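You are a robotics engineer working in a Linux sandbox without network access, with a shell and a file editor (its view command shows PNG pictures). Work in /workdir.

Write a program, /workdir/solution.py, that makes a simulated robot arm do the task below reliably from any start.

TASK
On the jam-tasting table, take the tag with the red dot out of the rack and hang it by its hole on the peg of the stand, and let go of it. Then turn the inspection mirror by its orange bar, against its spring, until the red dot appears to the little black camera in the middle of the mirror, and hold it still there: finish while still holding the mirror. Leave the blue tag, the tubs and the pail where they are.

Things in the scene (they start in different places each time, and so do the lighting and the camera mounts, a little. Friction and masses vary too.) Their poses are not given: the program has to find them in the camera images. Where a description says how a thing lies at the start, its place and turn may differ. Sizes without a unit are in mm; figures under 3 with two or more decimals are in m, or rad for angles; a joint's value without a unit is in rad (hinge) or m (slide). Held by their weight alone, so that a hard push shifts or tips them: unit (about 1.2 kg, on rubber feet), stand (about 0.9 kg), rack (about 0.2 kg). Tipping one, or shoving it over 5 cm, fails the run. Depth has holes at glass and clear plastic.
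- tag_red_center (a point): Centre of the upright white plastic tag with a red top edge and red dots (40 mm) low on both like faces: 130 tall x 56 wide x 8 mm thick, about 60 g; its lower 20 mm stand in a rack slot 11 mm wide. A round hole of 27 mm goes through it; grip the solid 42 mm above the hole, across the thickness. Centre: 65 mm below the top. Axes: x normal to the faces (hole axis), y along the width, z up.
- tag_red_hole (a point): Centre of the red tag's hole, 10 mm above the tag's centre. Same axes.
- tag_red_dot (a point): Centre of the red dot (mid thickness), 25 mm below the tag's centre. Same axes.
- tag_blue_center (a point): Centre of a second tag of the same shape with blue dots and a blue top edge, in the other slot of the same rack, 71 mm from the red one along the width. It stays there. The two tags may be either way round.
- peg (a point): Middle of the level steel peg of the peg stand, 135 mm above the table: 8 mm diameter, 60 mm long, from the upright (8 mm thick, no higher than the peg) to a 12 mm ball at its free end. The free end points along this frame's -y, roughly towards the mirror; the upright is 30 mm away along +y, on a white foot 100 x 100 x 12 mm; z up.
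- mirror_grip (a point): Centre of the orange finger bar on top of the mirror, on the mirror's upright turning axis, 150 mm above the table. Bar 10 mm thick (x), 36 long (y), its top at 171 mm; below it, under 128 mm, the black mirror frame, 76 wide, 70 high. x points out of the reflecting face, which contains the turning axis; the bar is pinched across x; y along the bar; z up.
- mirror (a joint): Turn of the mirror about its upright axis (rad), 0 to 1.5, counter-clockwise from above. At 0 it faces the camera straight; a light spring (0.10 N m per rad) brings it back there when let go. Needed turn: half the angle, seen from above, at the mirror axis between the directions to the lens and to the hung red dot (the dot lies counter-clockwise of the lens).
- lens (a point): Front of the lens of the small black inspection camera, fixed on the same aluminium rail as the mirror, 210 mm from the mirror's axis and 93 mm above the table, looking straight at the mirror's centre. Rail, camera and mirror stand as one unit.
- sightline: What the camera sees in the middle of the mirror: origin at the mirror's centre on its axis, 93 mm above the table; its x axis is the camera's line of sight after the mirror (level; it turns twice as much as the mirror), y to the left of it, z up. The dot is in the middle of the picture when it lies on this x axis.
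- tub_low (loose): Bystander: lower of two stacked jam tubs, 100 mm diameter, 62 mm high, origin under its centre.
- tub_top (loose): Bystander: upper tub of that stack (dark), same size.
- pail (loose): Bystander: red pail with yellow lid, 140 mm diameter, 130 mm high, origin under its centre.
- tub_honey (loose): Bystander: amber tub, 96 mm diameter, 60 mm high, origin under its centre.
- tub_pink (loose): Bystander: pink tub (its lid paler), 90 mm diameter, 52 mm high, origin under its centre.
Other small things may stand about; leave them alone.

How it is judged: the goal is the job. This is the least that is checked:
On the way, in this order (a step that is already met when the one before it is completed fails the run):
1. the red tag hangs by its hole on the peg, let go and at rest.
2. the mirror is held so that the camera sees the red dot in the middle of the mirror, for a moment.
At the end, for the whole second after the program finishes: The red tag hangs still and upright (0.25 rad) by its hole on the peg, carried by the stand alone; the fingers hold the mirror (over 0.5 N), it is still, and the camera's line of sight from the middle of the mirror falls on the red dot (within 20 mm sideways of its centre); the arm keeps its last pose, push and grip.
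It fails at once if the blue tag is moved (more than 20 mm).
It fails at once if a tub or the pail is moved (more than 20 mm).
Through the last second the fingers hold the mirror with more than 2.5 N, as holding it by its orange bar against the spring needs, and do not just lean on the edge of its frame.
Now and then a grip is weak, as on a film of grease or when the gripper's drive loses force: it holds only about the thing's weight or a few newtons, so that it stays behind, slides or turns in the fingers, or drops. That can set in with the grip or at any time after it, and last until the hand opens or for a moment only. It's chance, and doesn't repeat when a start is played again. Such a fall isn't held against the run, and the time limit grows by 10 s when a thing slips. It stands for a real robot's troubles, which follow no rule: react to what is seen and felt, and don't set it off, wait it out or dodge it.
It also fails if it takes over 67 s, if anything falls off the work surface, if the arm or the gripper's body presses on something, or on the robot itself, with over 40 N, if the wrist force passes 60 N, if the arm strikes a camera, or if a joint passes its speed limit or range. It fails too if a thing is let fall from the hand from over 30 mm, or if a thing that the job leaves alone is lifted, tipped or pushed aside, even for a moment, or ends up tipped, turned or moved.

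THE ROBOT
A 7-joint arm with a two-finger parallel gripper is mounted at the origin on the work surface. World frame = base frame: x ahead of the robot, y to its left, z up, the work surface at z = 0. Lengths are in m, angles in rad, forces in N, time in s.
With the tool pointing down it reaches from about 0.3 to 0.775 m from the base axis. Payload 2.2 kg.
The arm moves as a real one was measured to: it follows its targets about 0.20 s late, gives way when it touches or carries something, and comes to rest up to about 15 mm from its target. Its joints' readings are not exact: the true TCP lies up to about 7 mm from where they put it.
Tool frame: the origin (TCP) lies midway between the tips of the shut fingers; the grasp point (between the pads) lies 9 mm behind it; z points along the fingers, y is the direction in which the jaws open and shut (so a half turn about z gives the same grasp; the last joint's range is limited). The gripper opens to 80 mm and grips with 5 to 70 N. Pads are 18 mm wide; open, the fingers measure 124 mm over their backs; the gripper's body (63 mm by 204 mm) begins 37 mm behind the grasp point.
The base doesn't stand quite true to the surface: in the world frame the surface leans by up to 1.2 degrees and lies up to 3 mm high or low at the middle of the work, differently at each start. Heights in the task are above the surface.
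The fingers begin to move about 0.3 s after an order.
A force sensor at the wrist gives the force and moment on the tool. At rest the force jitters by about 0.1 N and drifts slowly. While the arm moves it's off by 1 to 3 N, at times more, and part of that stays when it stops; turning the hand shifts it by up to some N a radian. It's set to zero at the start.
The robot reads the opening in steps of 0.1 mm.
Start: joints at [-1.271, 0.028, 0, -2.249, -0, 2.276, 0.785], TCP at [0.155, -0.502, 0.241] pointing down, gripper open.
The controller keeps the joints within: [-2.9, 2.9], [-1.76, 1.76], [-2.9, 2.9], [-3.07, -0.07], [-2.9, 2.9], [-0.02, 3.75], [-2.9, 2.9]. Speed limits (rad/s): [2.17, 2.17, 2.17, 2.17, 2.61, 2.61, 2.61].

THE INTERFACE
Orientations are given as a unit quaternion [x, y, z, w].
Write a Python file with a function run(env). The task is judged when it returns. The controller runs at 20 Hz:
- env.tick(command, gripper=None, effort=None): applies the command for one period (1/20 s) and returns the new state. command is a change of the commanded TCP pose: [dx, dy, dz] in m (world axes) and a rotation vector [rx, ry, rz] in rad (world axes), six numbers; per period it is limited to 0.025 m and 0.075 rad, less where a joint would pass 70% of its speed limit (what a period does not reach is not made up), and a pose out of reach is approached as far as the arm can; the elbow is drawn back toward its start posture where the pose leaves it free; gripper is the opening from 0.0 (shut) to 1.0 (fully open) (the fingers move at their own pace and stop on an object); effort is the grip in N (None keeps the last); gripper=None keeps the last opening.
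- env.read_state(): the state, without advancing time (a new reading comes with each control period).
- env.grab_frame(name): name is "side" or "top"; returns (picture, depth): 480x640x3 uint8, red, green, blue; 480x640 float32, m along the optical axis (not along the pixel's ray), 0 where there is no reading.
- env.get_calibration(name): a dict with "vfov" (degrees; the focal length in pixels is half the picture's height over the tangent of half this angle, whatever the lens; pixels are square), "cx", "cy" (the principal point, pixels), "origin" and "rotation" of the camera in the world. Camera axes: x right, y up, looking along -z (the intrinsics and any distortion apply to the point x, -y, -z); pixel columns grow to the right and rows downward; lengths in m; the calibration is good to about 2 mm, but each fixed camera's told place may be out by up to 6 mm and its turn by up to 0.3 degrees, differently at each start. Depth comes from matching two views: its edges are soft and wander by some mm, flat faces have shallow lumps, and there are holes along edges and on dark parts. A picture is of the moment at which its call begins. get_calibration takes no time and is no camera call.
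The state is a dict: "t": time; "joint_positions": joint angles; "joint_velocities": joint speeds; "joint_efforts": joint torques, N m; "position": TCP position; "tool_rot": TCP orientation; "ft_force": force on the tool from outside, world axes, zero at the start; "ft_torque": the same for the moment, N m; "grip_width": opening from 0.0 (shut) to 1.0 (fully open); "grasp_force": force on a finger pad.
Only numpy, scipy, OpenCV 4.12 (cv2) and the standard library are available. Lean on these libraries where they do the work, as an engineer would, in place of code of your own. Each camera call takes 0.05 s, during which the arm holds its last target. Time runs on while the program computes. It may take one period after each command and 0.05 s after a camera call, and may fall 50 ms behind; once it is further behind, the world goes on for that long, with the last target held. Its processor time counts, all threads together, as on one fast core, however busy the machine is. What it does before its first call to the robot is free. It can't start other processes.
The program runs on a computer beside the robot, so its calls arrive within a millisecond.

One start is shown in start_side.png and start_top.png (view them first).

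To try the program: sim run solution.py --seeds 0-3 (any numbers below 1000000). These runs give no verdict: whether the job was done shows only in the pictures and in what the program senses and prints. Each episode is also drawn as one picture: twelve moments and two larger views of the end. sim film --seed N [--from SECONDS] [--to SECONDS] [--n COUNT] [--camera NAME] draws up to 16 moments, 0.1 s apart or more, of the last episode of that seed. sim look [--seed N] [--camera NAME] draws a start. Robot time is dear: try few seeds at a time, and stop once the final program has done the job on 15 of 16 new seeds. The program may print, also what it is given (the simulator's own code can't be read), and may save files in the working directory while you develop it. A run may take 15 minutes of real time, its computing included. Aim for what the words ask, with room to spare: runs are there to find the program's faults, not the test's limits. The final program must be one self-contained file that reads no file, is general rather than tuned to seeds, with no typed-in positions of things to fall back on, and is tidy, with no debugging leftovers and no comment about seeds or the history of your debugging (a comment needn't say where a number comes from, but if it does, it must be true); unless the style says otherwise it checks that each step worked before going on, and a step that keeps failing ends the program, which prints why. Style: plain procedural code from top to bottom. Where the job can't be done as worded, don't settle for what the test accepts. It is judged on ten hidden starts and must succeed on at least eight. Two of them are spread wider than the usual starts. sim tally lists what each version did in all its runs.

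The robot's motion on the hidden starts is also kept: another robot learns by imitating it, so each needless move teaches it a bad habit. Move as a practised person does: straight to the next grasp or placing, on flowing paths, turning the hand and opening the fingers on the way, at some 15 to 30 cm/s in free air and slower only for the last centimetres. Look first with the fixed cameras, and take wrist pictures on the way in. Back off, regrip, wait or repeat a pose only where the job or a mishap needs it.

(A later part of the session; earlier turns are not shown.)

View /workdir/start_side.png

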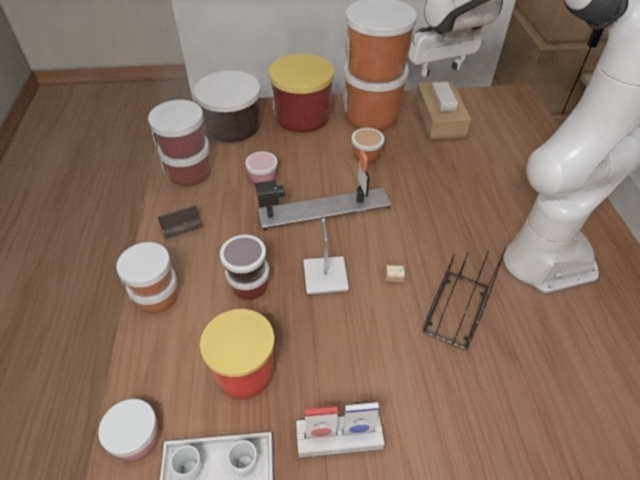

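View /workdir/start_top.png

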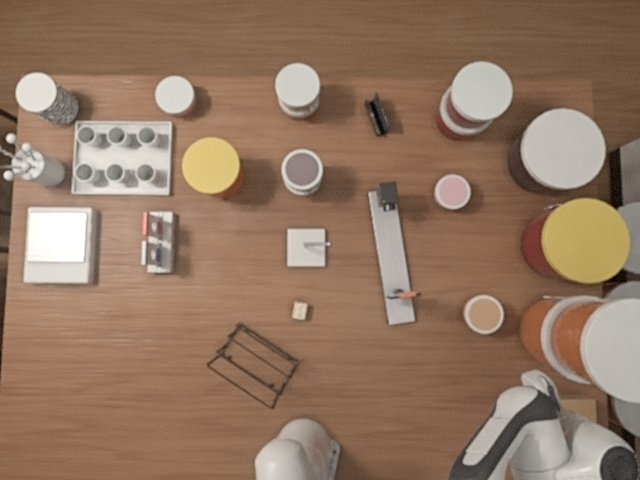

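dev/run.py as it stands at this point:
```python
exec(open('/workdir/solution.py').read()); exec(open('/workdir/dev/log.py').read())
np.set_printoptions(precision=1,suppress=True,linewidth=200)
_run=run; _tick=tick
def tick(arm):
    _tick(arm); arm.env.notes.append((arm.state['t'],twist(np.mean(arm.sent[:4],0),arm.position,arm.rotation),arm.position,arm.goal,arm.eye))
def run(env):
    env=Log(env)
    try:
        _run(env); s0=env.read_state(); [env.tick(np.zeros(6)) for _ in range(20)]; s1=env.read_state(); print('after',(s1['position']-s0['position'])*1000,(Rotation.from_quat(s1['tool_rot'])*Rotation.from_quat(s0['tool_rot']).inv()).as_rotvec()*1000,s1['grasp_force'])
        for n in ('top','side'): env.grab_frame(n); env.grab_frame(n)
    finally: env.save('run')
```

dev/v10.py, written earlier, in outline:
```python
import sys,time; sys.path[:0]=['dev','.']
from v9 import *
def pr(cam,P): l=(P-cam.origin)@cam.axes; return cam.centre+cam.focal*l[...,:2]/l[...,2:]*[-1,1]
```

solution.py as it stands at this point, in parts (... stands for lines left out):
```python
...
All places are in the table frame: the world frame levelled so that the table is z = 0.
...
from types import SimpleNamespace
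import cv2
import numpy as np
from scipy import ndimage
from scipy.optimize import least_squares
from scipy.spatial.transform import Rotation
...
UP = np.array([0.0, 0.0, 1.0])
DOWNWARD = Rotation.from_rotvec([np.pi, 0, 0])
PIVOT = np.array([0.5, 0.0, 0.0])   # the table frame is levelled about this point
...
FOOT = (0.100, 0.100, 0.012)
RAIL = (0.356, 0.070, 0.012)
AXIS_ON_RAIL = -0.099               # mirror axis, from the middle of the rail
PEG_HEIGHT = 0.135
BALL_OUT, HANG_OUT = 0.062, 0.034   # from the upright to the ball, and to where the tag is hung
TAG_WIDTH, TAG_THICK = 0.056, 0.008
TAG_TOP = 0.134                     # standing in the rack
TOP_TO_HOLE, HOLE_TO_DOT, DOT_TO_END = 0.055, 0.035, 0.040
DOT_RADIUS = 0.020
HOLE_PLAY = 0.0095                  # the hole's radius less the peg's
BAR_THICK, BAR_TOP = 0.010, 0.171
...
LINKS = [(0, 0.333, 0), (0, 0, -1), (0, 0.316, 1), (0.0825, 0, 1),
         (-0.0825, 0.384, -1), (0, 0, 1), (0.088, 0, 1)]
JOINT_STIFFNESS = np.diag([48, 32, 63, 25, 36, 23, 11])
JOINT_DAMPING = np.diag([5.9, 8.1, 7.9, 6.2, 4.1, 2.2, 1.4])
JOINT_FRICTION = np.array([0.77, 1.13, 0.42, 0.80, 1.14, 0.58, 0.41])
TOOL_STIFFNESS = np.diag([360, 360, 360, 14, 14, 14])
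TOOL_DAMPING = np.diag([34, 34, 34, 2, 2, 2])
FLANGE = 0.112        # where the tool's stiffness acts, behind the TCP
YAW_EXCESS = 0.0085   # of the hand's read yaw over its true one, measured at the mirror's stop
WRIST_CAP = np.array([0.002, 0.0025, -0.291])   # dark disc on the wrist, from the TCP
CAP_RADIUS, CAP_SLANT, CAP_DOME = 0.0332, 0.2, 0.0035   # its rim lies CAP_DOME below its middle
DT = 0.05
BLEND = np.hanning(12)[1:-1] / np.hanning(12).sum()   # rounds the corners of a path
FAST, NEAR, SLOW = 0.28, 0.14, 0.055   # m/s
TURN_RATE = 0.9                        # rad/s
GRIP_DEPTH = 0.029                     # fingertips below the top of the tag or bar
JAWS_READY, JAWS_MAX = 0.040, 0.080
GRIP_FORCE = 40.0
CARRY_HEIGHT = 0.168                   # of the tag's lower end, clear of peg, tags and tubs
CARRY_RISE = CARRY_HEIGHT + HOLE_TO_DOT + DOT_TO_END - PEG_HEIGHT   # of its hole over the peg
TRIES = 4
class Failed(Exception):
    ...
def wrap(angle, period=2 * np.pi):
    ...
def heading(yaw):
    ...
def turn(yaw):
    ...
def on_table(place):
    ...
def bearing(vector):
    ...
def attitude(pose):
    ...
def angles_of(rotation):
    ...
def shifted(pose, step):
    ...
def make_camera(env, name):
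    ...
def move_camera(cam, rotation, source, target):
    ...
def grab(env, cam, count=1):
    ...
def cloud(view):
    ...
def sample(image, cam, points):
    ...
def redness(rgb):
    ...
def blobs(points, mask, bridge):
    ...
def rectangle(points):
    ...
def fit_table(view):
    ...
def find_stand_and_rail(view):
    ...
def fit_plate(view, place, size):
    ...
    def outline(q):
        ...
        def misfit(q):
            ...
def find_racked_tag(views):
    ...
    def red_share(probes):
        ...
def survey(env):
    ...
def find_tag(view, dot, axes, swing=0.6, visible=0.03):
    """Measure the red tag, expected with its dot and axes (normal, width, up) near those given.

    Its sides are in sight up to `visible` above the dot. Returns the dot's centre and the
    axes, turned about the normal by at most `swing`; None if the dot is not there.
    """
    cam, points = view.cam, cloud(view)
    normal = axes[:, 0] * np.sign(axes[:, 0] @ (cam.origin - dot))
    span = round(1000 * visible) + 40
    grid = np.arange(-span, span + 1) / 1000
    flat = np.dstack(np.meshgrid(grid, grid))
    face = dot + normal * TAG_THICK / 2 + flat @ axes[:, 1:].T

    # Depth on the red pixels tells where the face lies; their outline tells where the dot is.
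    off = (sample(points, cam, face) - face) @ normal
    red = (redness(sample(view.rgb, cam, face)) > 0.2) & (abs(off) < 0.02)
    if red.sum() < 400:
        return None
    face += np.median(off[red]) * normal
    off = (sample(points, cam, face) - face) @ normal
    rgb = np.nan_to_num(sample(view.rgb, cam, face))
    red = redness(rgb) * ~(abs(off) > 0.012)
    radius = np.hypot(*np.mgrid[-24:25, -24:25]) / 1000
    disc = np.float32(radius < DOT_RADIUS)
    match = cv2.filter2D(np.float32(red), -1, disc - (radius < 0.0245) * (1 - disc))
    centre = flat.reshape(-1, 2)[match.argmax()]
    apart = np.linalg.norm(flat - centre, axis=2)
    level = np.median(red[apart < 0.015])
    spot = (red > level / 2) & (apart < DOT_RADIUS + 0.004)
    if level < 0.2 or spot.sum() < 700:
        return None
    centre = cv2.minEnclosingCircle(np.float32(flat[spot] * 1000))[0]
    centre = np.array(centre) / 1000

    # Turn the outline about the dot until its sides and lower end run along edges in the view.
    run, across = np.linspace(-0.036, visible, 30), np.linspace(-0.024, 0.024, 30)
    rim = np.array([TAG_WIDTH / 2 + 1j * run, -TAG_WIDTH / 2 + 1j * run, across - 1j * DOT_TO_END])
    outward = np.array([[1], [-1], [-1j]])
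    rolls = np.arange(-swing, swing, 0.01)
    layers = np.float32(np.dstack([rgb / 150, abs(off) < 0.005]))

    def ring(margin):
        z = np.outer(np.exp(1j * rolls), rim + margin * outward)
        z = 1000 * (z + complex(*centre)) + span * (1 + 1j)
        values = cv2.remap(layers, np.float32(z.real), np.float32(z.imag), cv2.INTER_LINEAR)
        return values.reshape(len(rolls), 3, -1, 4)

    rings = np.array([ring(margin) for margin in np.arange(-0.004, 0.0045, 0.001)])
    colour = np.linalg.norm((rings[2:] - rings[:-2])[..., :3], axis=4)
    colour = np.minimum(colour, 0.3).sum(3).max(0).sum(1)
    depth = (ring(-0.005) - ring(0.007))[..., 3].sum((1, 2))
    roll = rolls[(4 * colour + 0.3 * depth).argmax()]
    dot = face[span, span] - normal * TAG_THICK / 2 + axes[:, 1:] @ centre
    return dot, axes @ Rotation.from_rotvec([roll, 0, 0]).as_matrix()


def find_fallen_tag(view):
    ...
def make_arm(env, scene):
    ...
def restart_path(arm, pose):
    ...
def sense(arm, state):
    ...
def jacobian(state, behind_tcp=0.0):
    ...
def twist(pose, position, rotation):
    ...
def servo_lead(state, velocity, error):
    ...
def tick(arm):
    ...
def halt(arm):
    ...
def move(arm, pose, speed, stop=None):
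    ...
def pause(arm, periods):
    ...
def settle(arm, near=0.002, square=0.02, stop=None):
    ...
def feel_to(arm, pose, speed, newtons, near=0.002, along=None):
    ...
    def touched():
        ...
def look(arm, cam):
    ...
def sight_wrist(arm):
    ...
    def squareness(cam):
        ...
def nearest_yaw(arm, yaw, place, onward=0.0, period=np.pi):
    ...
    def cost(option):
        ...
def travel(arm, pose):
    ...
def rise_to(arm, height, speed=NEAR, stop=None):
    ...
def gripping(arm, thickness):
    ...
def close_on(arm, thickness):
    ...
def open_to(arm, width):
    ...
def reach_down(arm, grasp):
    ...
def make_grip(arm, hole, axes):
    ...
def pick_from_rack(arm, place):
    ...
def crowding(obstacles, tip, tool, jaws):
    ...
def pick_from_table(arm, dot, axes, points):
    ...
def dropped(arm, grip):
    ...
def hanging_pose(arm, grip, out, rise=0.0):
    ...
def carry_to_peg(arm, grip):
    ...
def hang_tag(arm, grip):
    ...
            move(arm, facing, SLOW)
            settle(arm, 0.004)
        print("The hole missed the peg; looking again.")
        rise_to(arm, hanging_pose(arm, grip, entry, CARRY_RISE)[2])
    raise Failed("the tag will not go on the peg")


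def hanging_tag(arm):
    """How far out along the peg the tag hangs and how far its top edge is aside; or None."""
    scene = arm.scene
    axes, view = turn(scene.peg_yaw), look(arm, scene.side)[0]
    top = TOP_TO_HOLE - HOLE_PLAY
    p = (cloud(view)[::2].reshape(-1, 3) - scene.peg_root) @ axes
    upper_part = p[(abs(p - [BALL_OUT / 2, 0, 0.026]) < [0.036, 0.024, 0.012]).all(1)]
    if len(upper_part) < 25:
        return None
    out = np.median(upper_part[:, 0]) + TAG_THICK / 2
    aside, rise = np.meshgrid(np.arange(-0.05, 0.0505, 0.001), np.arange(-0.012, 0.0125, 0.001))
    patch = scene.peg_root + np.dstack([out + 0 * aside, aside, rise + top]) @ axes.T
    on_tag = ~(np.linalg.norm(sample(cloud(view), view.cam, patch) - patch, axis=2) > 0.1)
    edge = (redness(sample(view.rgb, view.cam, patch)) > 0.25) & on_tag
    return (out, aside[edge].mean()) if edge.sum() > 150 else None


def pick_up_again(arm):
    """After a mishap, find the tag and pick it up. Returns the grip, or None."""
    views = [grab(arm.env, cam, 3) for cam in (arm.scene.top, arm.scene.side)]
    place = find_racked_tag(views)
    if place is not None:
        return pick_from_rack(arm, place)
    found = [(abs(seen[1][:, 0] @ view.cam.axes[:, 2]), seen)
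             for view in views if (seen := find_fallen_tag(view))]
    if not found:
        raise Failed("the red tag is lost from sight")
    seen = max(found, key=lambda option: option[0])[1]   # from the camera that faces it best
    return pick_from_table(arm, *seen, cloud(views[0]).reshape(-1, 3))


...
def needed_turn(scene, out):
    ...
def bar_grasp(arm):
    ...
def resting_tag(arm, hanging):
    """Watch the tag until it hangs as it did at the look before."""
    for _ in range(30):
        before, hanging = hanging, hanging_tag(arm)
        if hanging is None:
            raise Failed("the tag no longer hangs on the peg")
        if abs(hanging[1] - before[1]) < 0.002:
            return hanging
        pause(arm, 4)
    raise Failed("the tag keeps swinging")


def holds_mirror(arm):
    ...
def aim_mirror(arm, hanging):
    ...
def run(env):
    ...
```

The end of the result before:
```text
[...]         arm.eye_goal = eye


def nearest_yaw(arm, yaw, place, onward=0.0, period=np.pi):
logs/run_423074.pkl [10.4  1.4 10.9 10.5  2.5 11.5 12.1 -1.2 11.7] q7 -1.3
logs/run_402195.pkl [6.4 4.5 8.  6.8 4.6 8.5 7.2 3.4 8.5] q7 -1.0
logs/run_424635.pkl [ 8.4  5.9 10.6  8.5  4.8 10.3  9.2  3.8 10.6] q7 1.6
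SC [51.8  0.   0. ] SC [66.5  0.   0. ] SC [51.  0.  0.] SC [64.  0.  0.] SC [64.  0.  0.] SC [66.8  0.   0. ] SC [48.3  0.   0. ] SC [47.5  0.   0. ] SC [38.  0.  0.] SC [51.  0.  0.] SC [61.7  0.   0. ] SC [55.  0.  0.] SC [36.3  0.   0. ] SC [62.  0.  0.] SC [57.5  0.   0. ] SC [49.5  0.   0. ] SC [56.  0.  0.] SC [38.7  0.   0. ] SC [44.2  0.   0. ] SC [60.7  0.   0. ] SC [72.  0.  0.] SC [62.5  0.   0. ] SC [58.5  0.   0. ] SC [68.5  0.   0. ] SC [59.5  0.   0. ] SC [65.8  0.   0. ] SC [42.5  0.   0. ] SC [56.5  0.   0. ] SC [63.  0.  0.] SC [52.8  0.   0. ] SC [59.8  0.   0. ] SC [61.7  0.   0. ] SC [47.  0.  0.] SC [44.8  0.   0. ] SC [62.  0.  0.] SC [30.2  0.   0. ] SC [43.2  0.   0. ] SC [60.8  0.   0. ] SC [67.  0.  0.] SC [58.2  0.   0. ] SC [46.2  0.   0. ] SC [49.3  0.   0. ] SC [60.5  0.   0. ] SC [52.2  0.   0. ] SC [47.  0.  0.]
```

```bash
cd /workdir; sim run solution.py --seeds 200-207 | grep -v drawn; sim tally | tail -2
```

```text
seed 200: ran (18.6 s)
  peaks (forces smoothed over 0.04 s; joint_speed as a share of its limit): {'wrist_N': 4.91, 'joint_speed': 0.52}
  printed:
    The tag hangs on the peg and the mirror is held on its dot.
seed 201: ran (19.3 s)
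  peaks (forces smoothed over 0.04 s; joint_speed as a share of its limit): {'wrist_N': 4.74, 'joint_speed': 0.34}
  printed:
    The tag hangs on the peg and the mirror is held on its dot.
seed 202: ran (19.15 s)
  peaks (forces smoothed over 0.04 s; joint_speed as a share of its limit): {'wrist_N': 7.67, 'joint_speed': 0.51}
  printed:
    The tag hangs on the peg and the mirror is held on its dot.
seed 203: ran (19.3 s)
  peaks (forces smoothed over 0.04 s; joint_speed as a share of its limit): {'wrist_N': 9.71, 'joint_speed': 0.62}
  printed:
    The tag hangs on the peg and the mirror is held on its dot.
seed 204: ran (19.55 s)
  peaks (forces smoothed over 0.04 s; joint_speed as a share of its limit): {'wrist_N': 6.16, 'joint_speed': 0.37}
  printed:
    The tag hangs on the peg and the mirror is held on its dot.
seed 205: ran (19.0 s)
  peaks (forces smoothed over 0.04 s; joint_speed as a share of its limit): {'wrist_N': 8.73, 'joint_speed': 0.39}
  printed:
    The tag hangs on the peg and the mirror is held on its dot.
seed 206: ran (18.45 s)
  peaks (forces smoothed over 0.04 s; joint_speed as a share of its limit): {'wrist_N': 4.55, 'joint_speed': 0.47}
  printed:
    The tag hangs on the peg and the mirror is held on its dot.
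seed 207: ran (18.4 s)
  peaks (forces smoothed over 0.04 s; joint_speed as a share of its limit): {'wrist_N': 4.6, 'joint_speed': 0.36}
  printed:
    The tag hangs on the peg and the mirror is held on its dot.
8 run
version 18, dev/f_drop14.py: 1 runs, on seeds 2; peak wrist force 2 N, highest fall 118 mm, largest shift of a thing to be left alone 1 mm
version 19, solution.py as it stands: 8 runs, on seeds 200-207; peak wrist force 10 N, highest fall 0 mm, largest shift of a thing to be left alone 4 mm
```

```bash
cd /workdir; sim run solution.py --seeds 208-215 | grep -v drawn; sim tally | tail -1; python3 - <<'E'
import cv2,glob,numpy as np
for name,rng in (('a',range(200,208)),('b',range(208,216))):
  ims=[cv2.imread(glob.glob(f'pics/film_*_{s}.png')[0])[675:] for s in rng]
  ims=[cv2.resize(np.hstack([i[90:330,110:470],i[60:300,780:1020]]),None,fx=1.6,fy=1.6,interpolation=cv2.INTER_CUBIC) for i in ims]
  cv2.imwrite(f'pics/{name}.png',np.vstack([np.hstack(ims[i:i+2]) for i in range(0,8,2)]))
E
sim film --seed 203 --from 4.5 --to 18.5 --n 16 --camera side
```

View /workdir/pics/a.png

View /workdir/pics/b.png

```text
seed 208: ran (19.45 s)
  peaks (forces smoothed over 0.04 s; joint_speed as a share of its limit): {'wrist_N': 4.87, 'joint_speed': 0.42}
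  printed:
    The tag hangs on the peg and the mirror is held on its dot.
seed 209: ran (18.15 s)
  peaks (forces smoothed over 0.04 s; joint_speed as a share of its limit): {'wrist_N': 4.76, 'joint_speed': 0.42}
  printed:
    The tag hangs on the peg and the mirror is held on its dot.
seed 210: ran (18.65 s)
  peaks (forces smoothed over 0.04 s; joint_speed as a share of its limit): {'wrist_N': 5.03, 'joint_speed': 0.33}
  printed:
    The tag hangs on the peg and the mirror is held on its dot.
seed 211: ran (18.6 s)
  peaks (forces smoothed over 0.04 s; joint_speed as a share of its limit): {'wrist_N': 4.91, 'joint_speed': 0.56}
  printed:
    The tag hangs on the peg and the mirror is held on its dot.
seed 212: ran (19.35 s)
  peaks (forces smoothed over 0.04 s; joint_speed as a share of its limit): {'wrist_N': 8.37, 'joint_speed': 0.37}
  printed:
    The tag hangs on the peg and the mirror is held on its dot.
seed 213: ran (18.5 s)
  peaks (forces smoothed over 0.04 s; joint_speed as a share of its limit): {'wrist_N': 6.38, 'joint_speed': 0.42}
  printed:
    The tag hangs on the peg and the mirror is held on its dot.
seed 214: ran (15.3 s)
  peaks (forces smoothed over 0.04 s; joint_speed as a share of its limit): {'wrist_N': 1.61, 'joint_speed': 0.29}
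  printed:
    Gave up: the red tag is lost from sight
seed 215: ran (19.2 s)
  peaks (forces smoothed over 0.04 s; joint_speed as a share of its limit): {'wrist_N': 9.59, 'joint_speed': 0.44}
  printed:
    The tag hangs on the peg and the mirror is held on its dot.
8 run
version 19, solution.py as it stands: 16 runs, on seeds 200-215; peak wrist force 10 N, highest fall 0 mm, largest shift of a thing to be left alone 4 mm
picture: /workdir/pics/part_0_203.png
```

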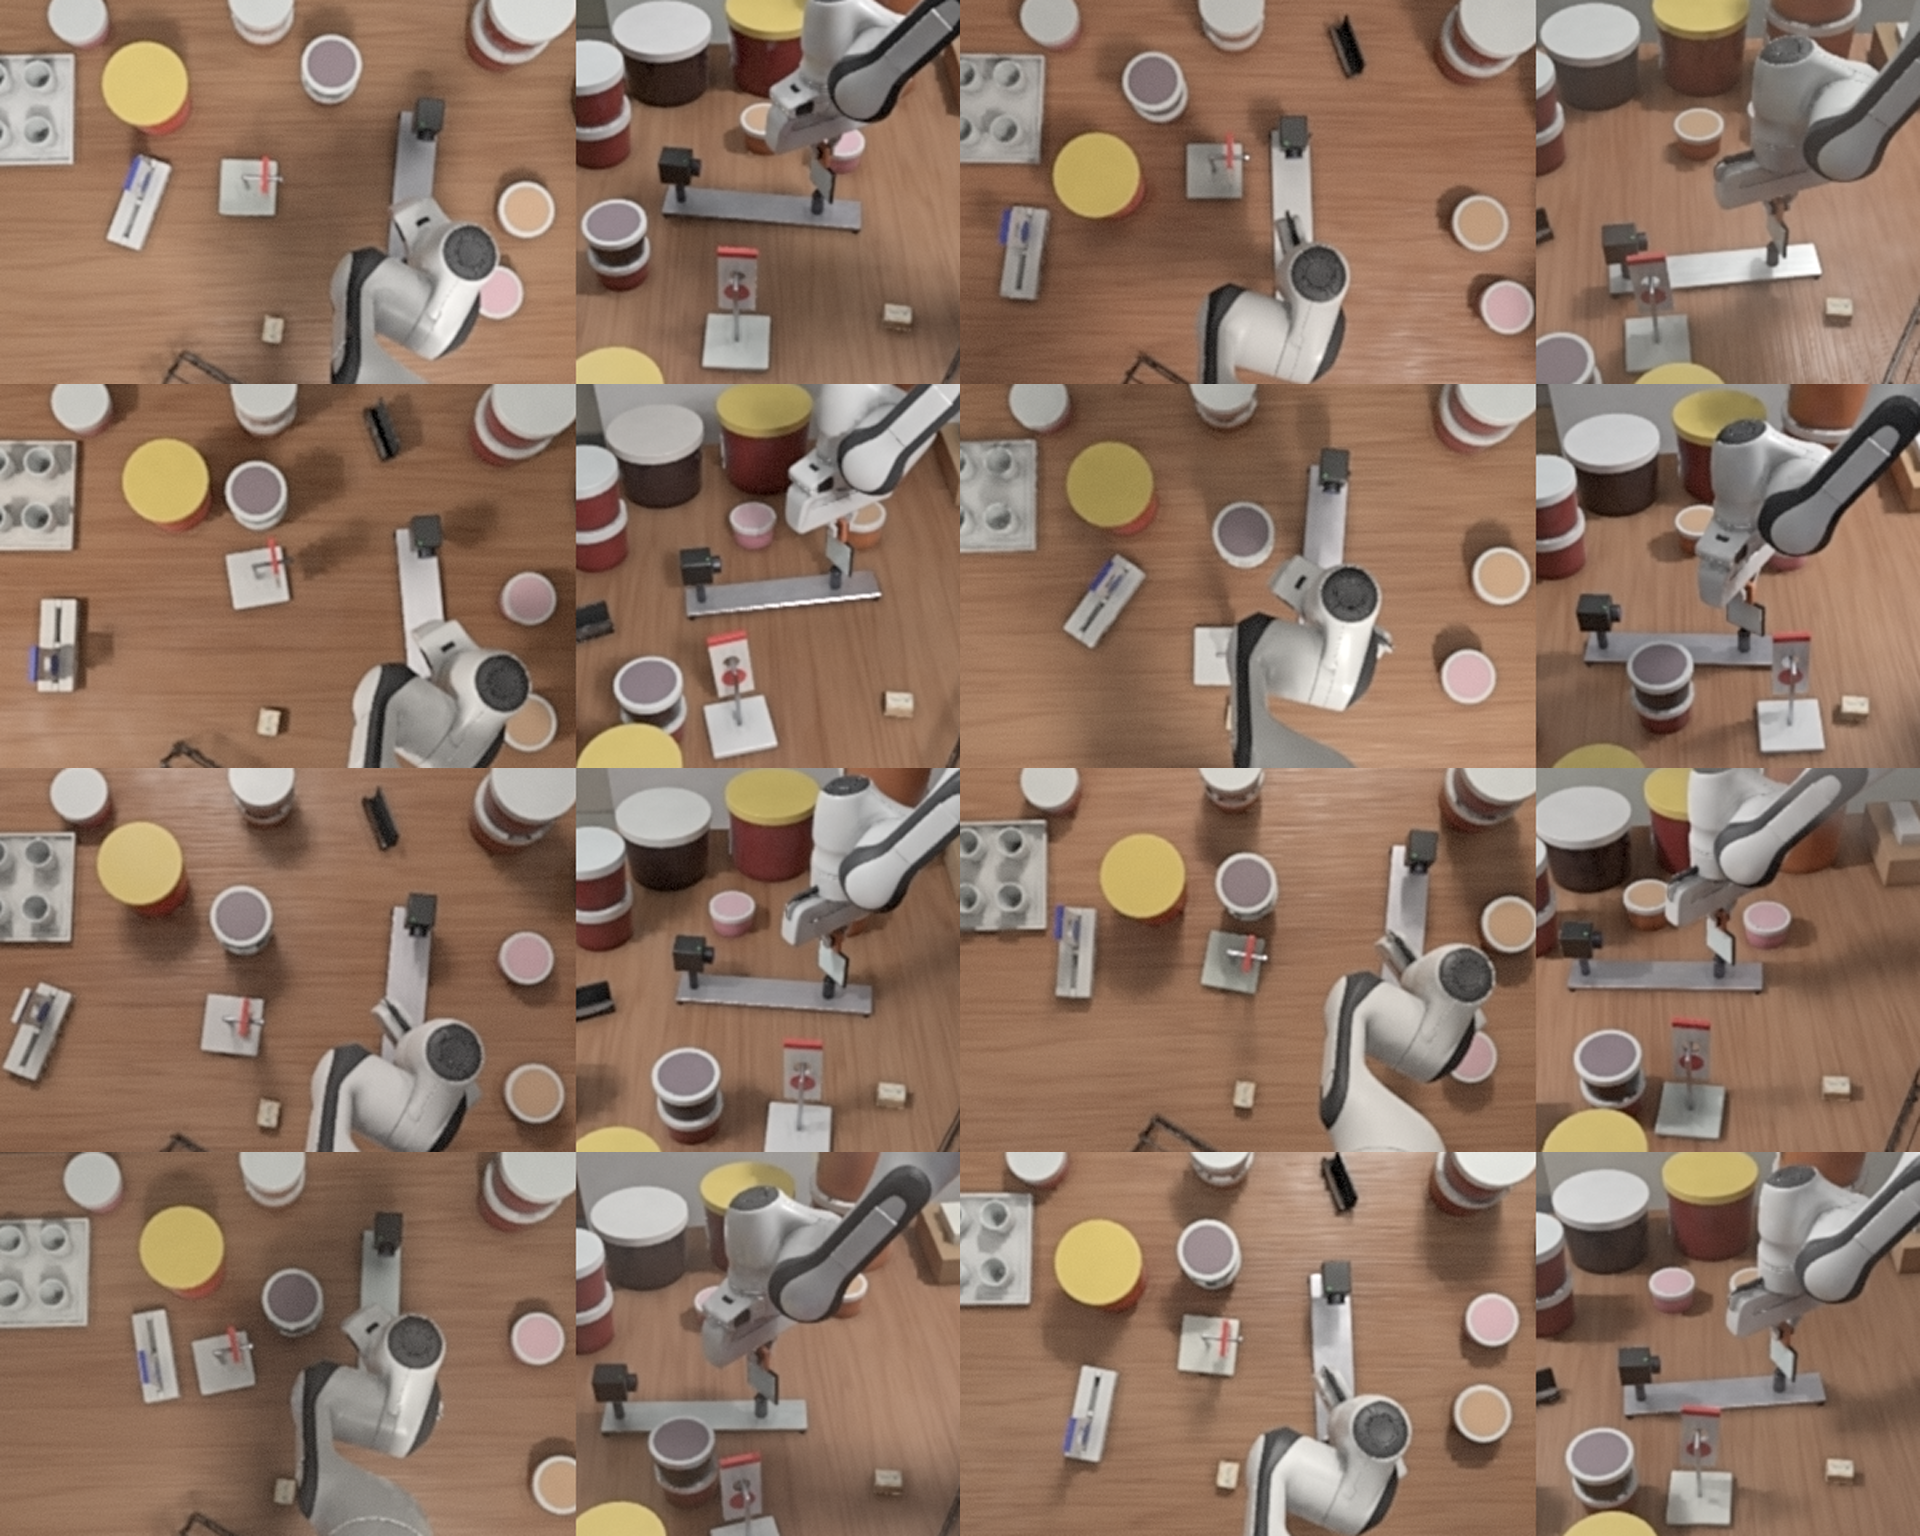

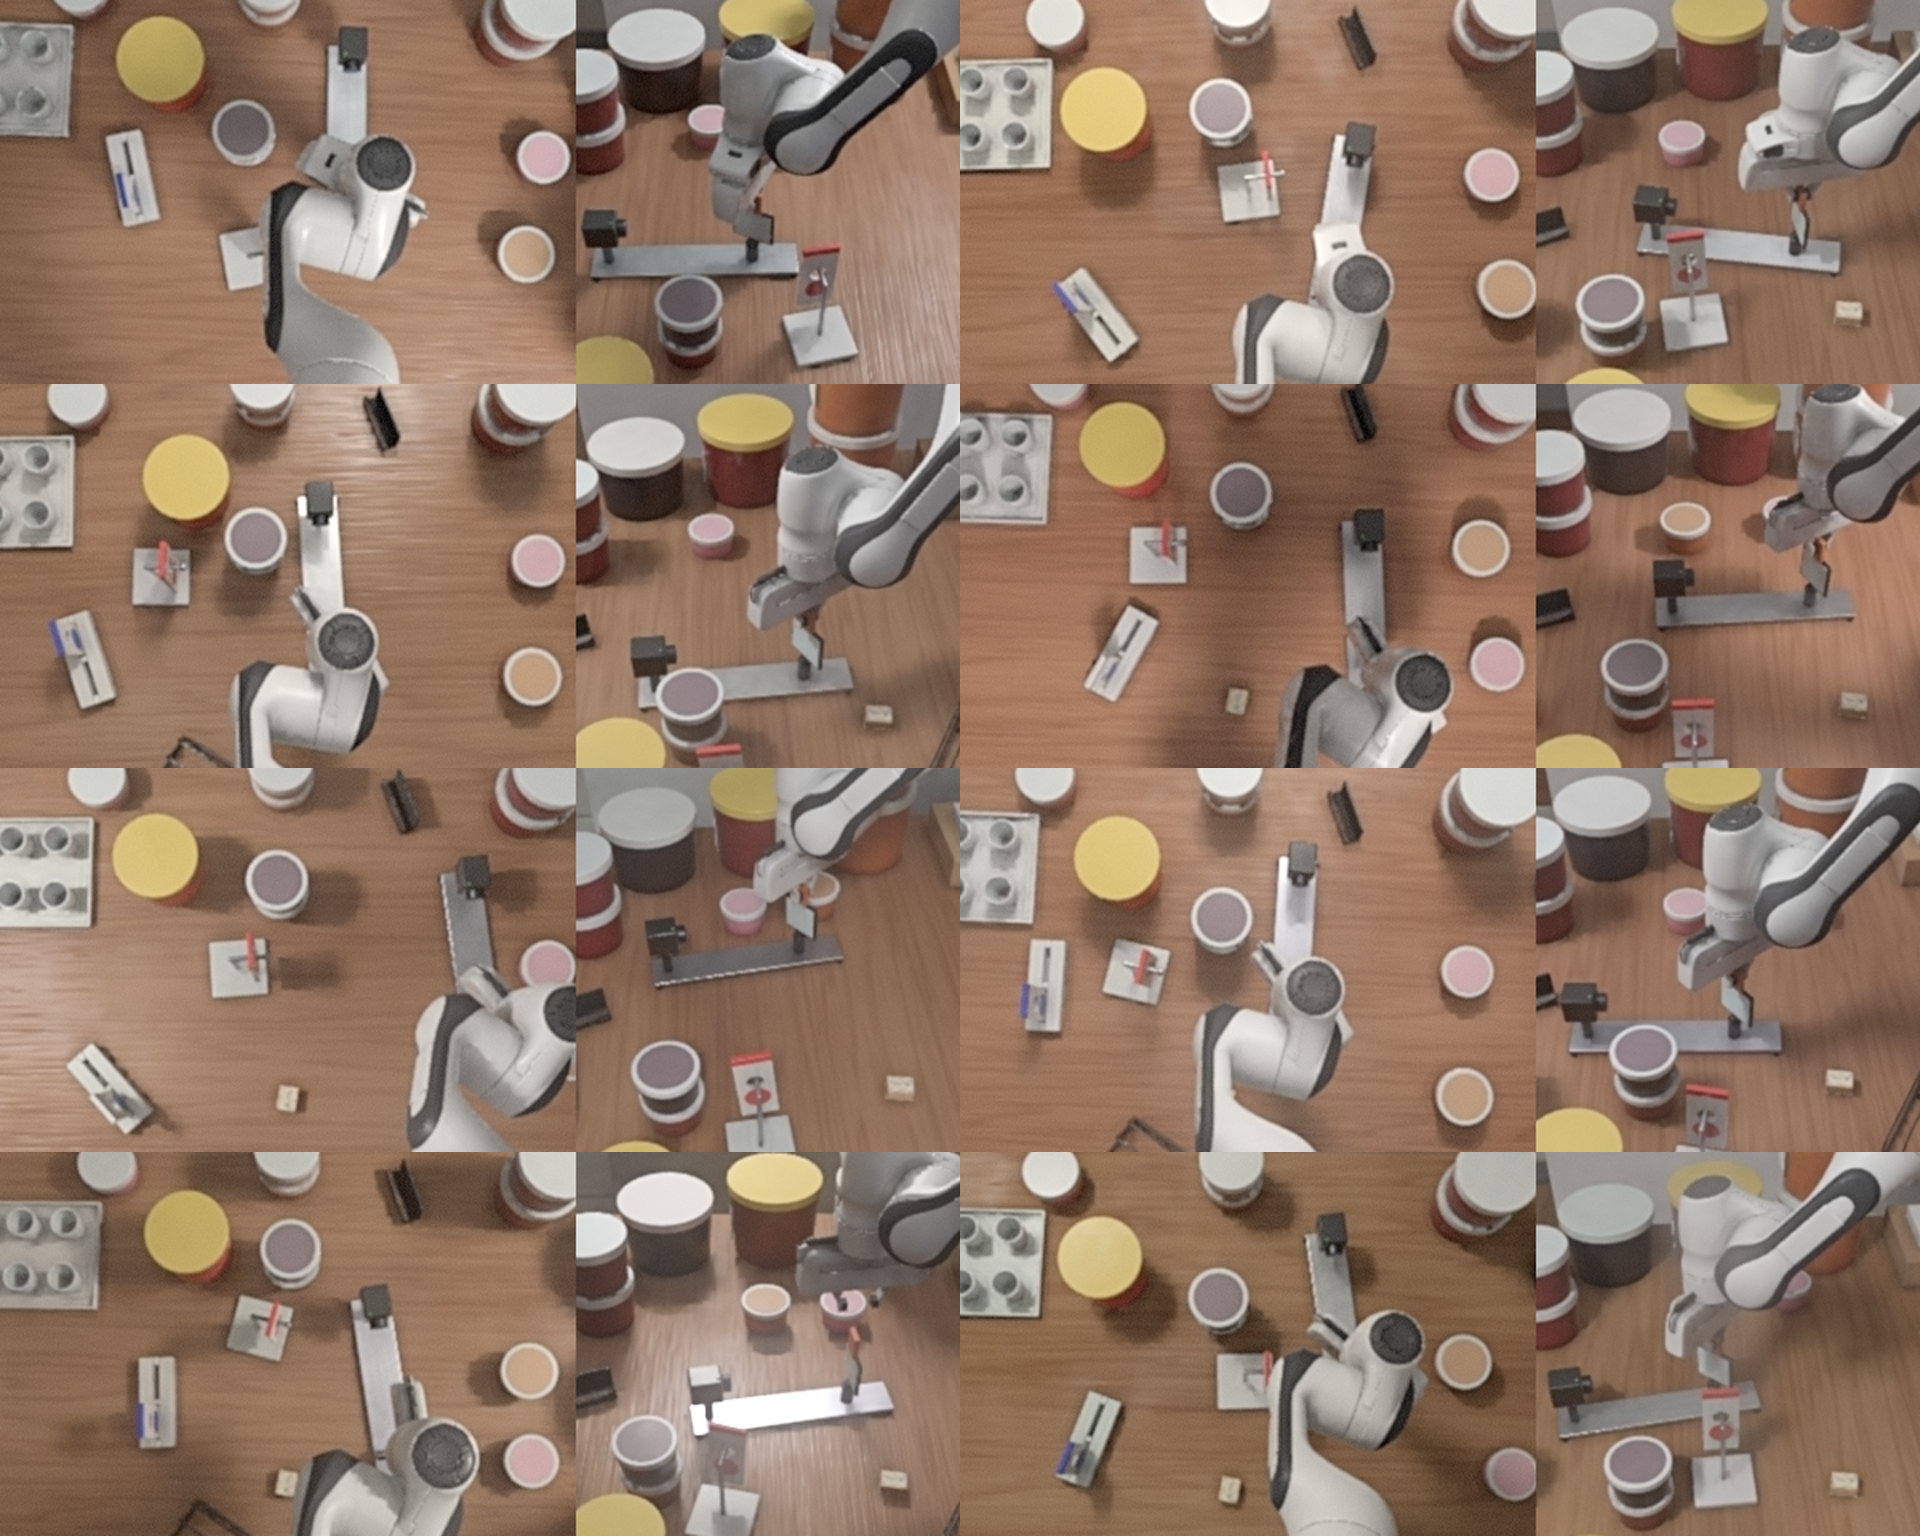

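```bash
cd /workdir; cp solution.py dev/v19_solution.py; python3 - <<'E'
s=open('/workdir/solution.py').read()
a=s.index("def hanging_tag"); b=s.index("def pick_up_again")
s=s[:a]+'''def hanging_tag(arm):
    """How far out along the peg the tag hangs and how far aside its upper part is; or None.

    Nothing but a hanging tag stands just above the peg, so depth alone tells, even in glare.
    """
    scene = arm.scene
    points = cloud(look(arm, scene.side)[0]).reshape(-1, 3)
    p = (points - scene.peg_root) @ turn(scene.peg_yaw)
    upper_part = p[(abs(p - [BALL_OUT / 2, 0, 0.028]) < [0.036, 0.045, 0.012]).all(1)]
    if len(upper_part) < 60:
        return None
    return np.median(upper_part[:, 0]) + TAG_THICK / 2, upper_part[:, 1].mean()


'''+s[b:]
s=s.replace("before[1]) < 0.002:","before[1]) < 0.004:")
open('/workdir/solution.py','w').write(s)
E
sim run dev/run.py --seeds 214
cat > dev/v20.py <<'E'
import sys; sys.path[:0]=['dev','.']
from v10 import *
src=open('solution.py').read().replace("    if level < 0.2 or","    print('level %.2f spot %d'%(level,spot.sum()),end=' ')\n    if level < 0.2 or").replace("    if len(upper_part) < 60","    print('n',len(upper_part),end=' ')\n    if len(upper_part) < 60")
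M={}; exec(src,M); O=[]
for fn in sys.argv[1:]:
  d,e,sc=loadrun(fn); print(fn,end=' ')
  F=[f for f in d['frames'][4:] if f[0]=='side' and f[1]['t']>6]; f=F[0]; e.read_state=lambda:f[1]; arm=make_arm(e,sc); v=view_of(e,sc,f)
  if arm.width<.01:
    axes = arm.rotation.apply([[0, 1, 0], [1, 0, 0], [0, 0, -1]]).T; s=M['find_tag'](v,arm.position-.061*axes[:,2],axes)
  for f in [d['frames'][2]]+[f for f in F if f[1]['t']>13][-4:]:
    e.d['side']=[f[2]]; r=M['hanging_tag'](make_arm(e,sc)); print(r and np.array(r)*1000,end=' ')
  print()
E
python3 dev/v20.py logs/run_*
```

```text
seed 214: ran (18.75 s)
  peaks (forces smoothed over 0.04 s; joint_speed as a share of its limit): {'wrist_N': 3.39, 'joint_speed': 0.31}
  printed:
    The tag hangs on the peg and the mirror is held on its dot.
    after [-0.  0. -0.] [ 0.6 -0.2  1.1] 39.982194900512695
    /workdir/logs/run_414356.pkl
seed 214 drawn, picture: /workdir/pics/film_74_214.png
1 run
logs/run_390222.pkl level 0.54 spot 1149 n 0 None n 224 [33.9 -4.8] n 218 [34.2 -4.7] n 204 [35.  -5.8] n 234 [34.7 -5.3] 
logs/run_402195.pkl level 0.32 spot 1184 n 0 None n 199 [37.8  1.5] n 203 [38.3  1.2] n 203 [39.3  1.2] n 197 [39.   1.7] 
logs/run_404390.pkl level 0.55 spot 1073 n 0 None n 203 [37.1  2.9] n 208 [38.1  2.8] n 204 [37.3  3.3] n 201 [37.3  1.7] 
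logs/run_408013.pkl level 0.54 spot 1145 n 0 None n 195 [33.7  3.2] n 211 [32.9  2.7] n 199 [32.8  3.9] n 204 [31.9  3.6] 
logs/run_408180.pkl n 0 None n 205 [35.8  0.5] n 214 [35.4  0.1] n 199 [35.7  1.1] n 235 [36.5 -0.3] 
logs/run_412095.pkl level 0.57 spot 1110 n 0 None 
logs/run_414356.pkl level 0.23 spot 1267 n 0 None n 203 [37.4 -3.3] n 198 [38.1 -2. ] n 214 [37.  -0.9] n 204 [37.5 -2. ] 
logs/run_421143.pkl level 0.41 spot 1241 n 0 None n 223 [37.  -0.7] n 220 [34.6  0.4] n 199 [36.9 -0.7] n 226 [36.  -1.1] 
logs/run_423074.pkl level 0.58 spot 1149 n 0 None n 209 [36.  -5.1] n 205 [36.5 -4.5] n 206 [36.9 -3.1] n 202 [36.7 -4.5] 
logs/run_424635.pkl n 0 None n 205 [37.5 -3.4] n 173 [37.2 -4.5] n 179 [38.7 -4.1] n 185 [37.6 -4.2] 
logs/run_426128.pkl level 0.55 spot 1112 n 0 None n 208 [36.9  0. ] n 208 [36.7 -0.2] n 219 [36.6 -1.9] n 224 [36.7 -0.5] 
logs/run_454227.pkl level 0.55 spot 1123 n 0 None n 185 [38.7 -0.8] n 177 [38.   0.4] n 178 [38.9 -0.6] n 189 [38.  0.] 
logs/run_459319.pkl level 0.49 spot 1152 n 0 None n 197 [36.4  2.9] n 188 [35.7  2.4] n 184 [38.   2.3] n 195 [37.4  1.4] 
logs/run_460238.pkl n 0 None
```

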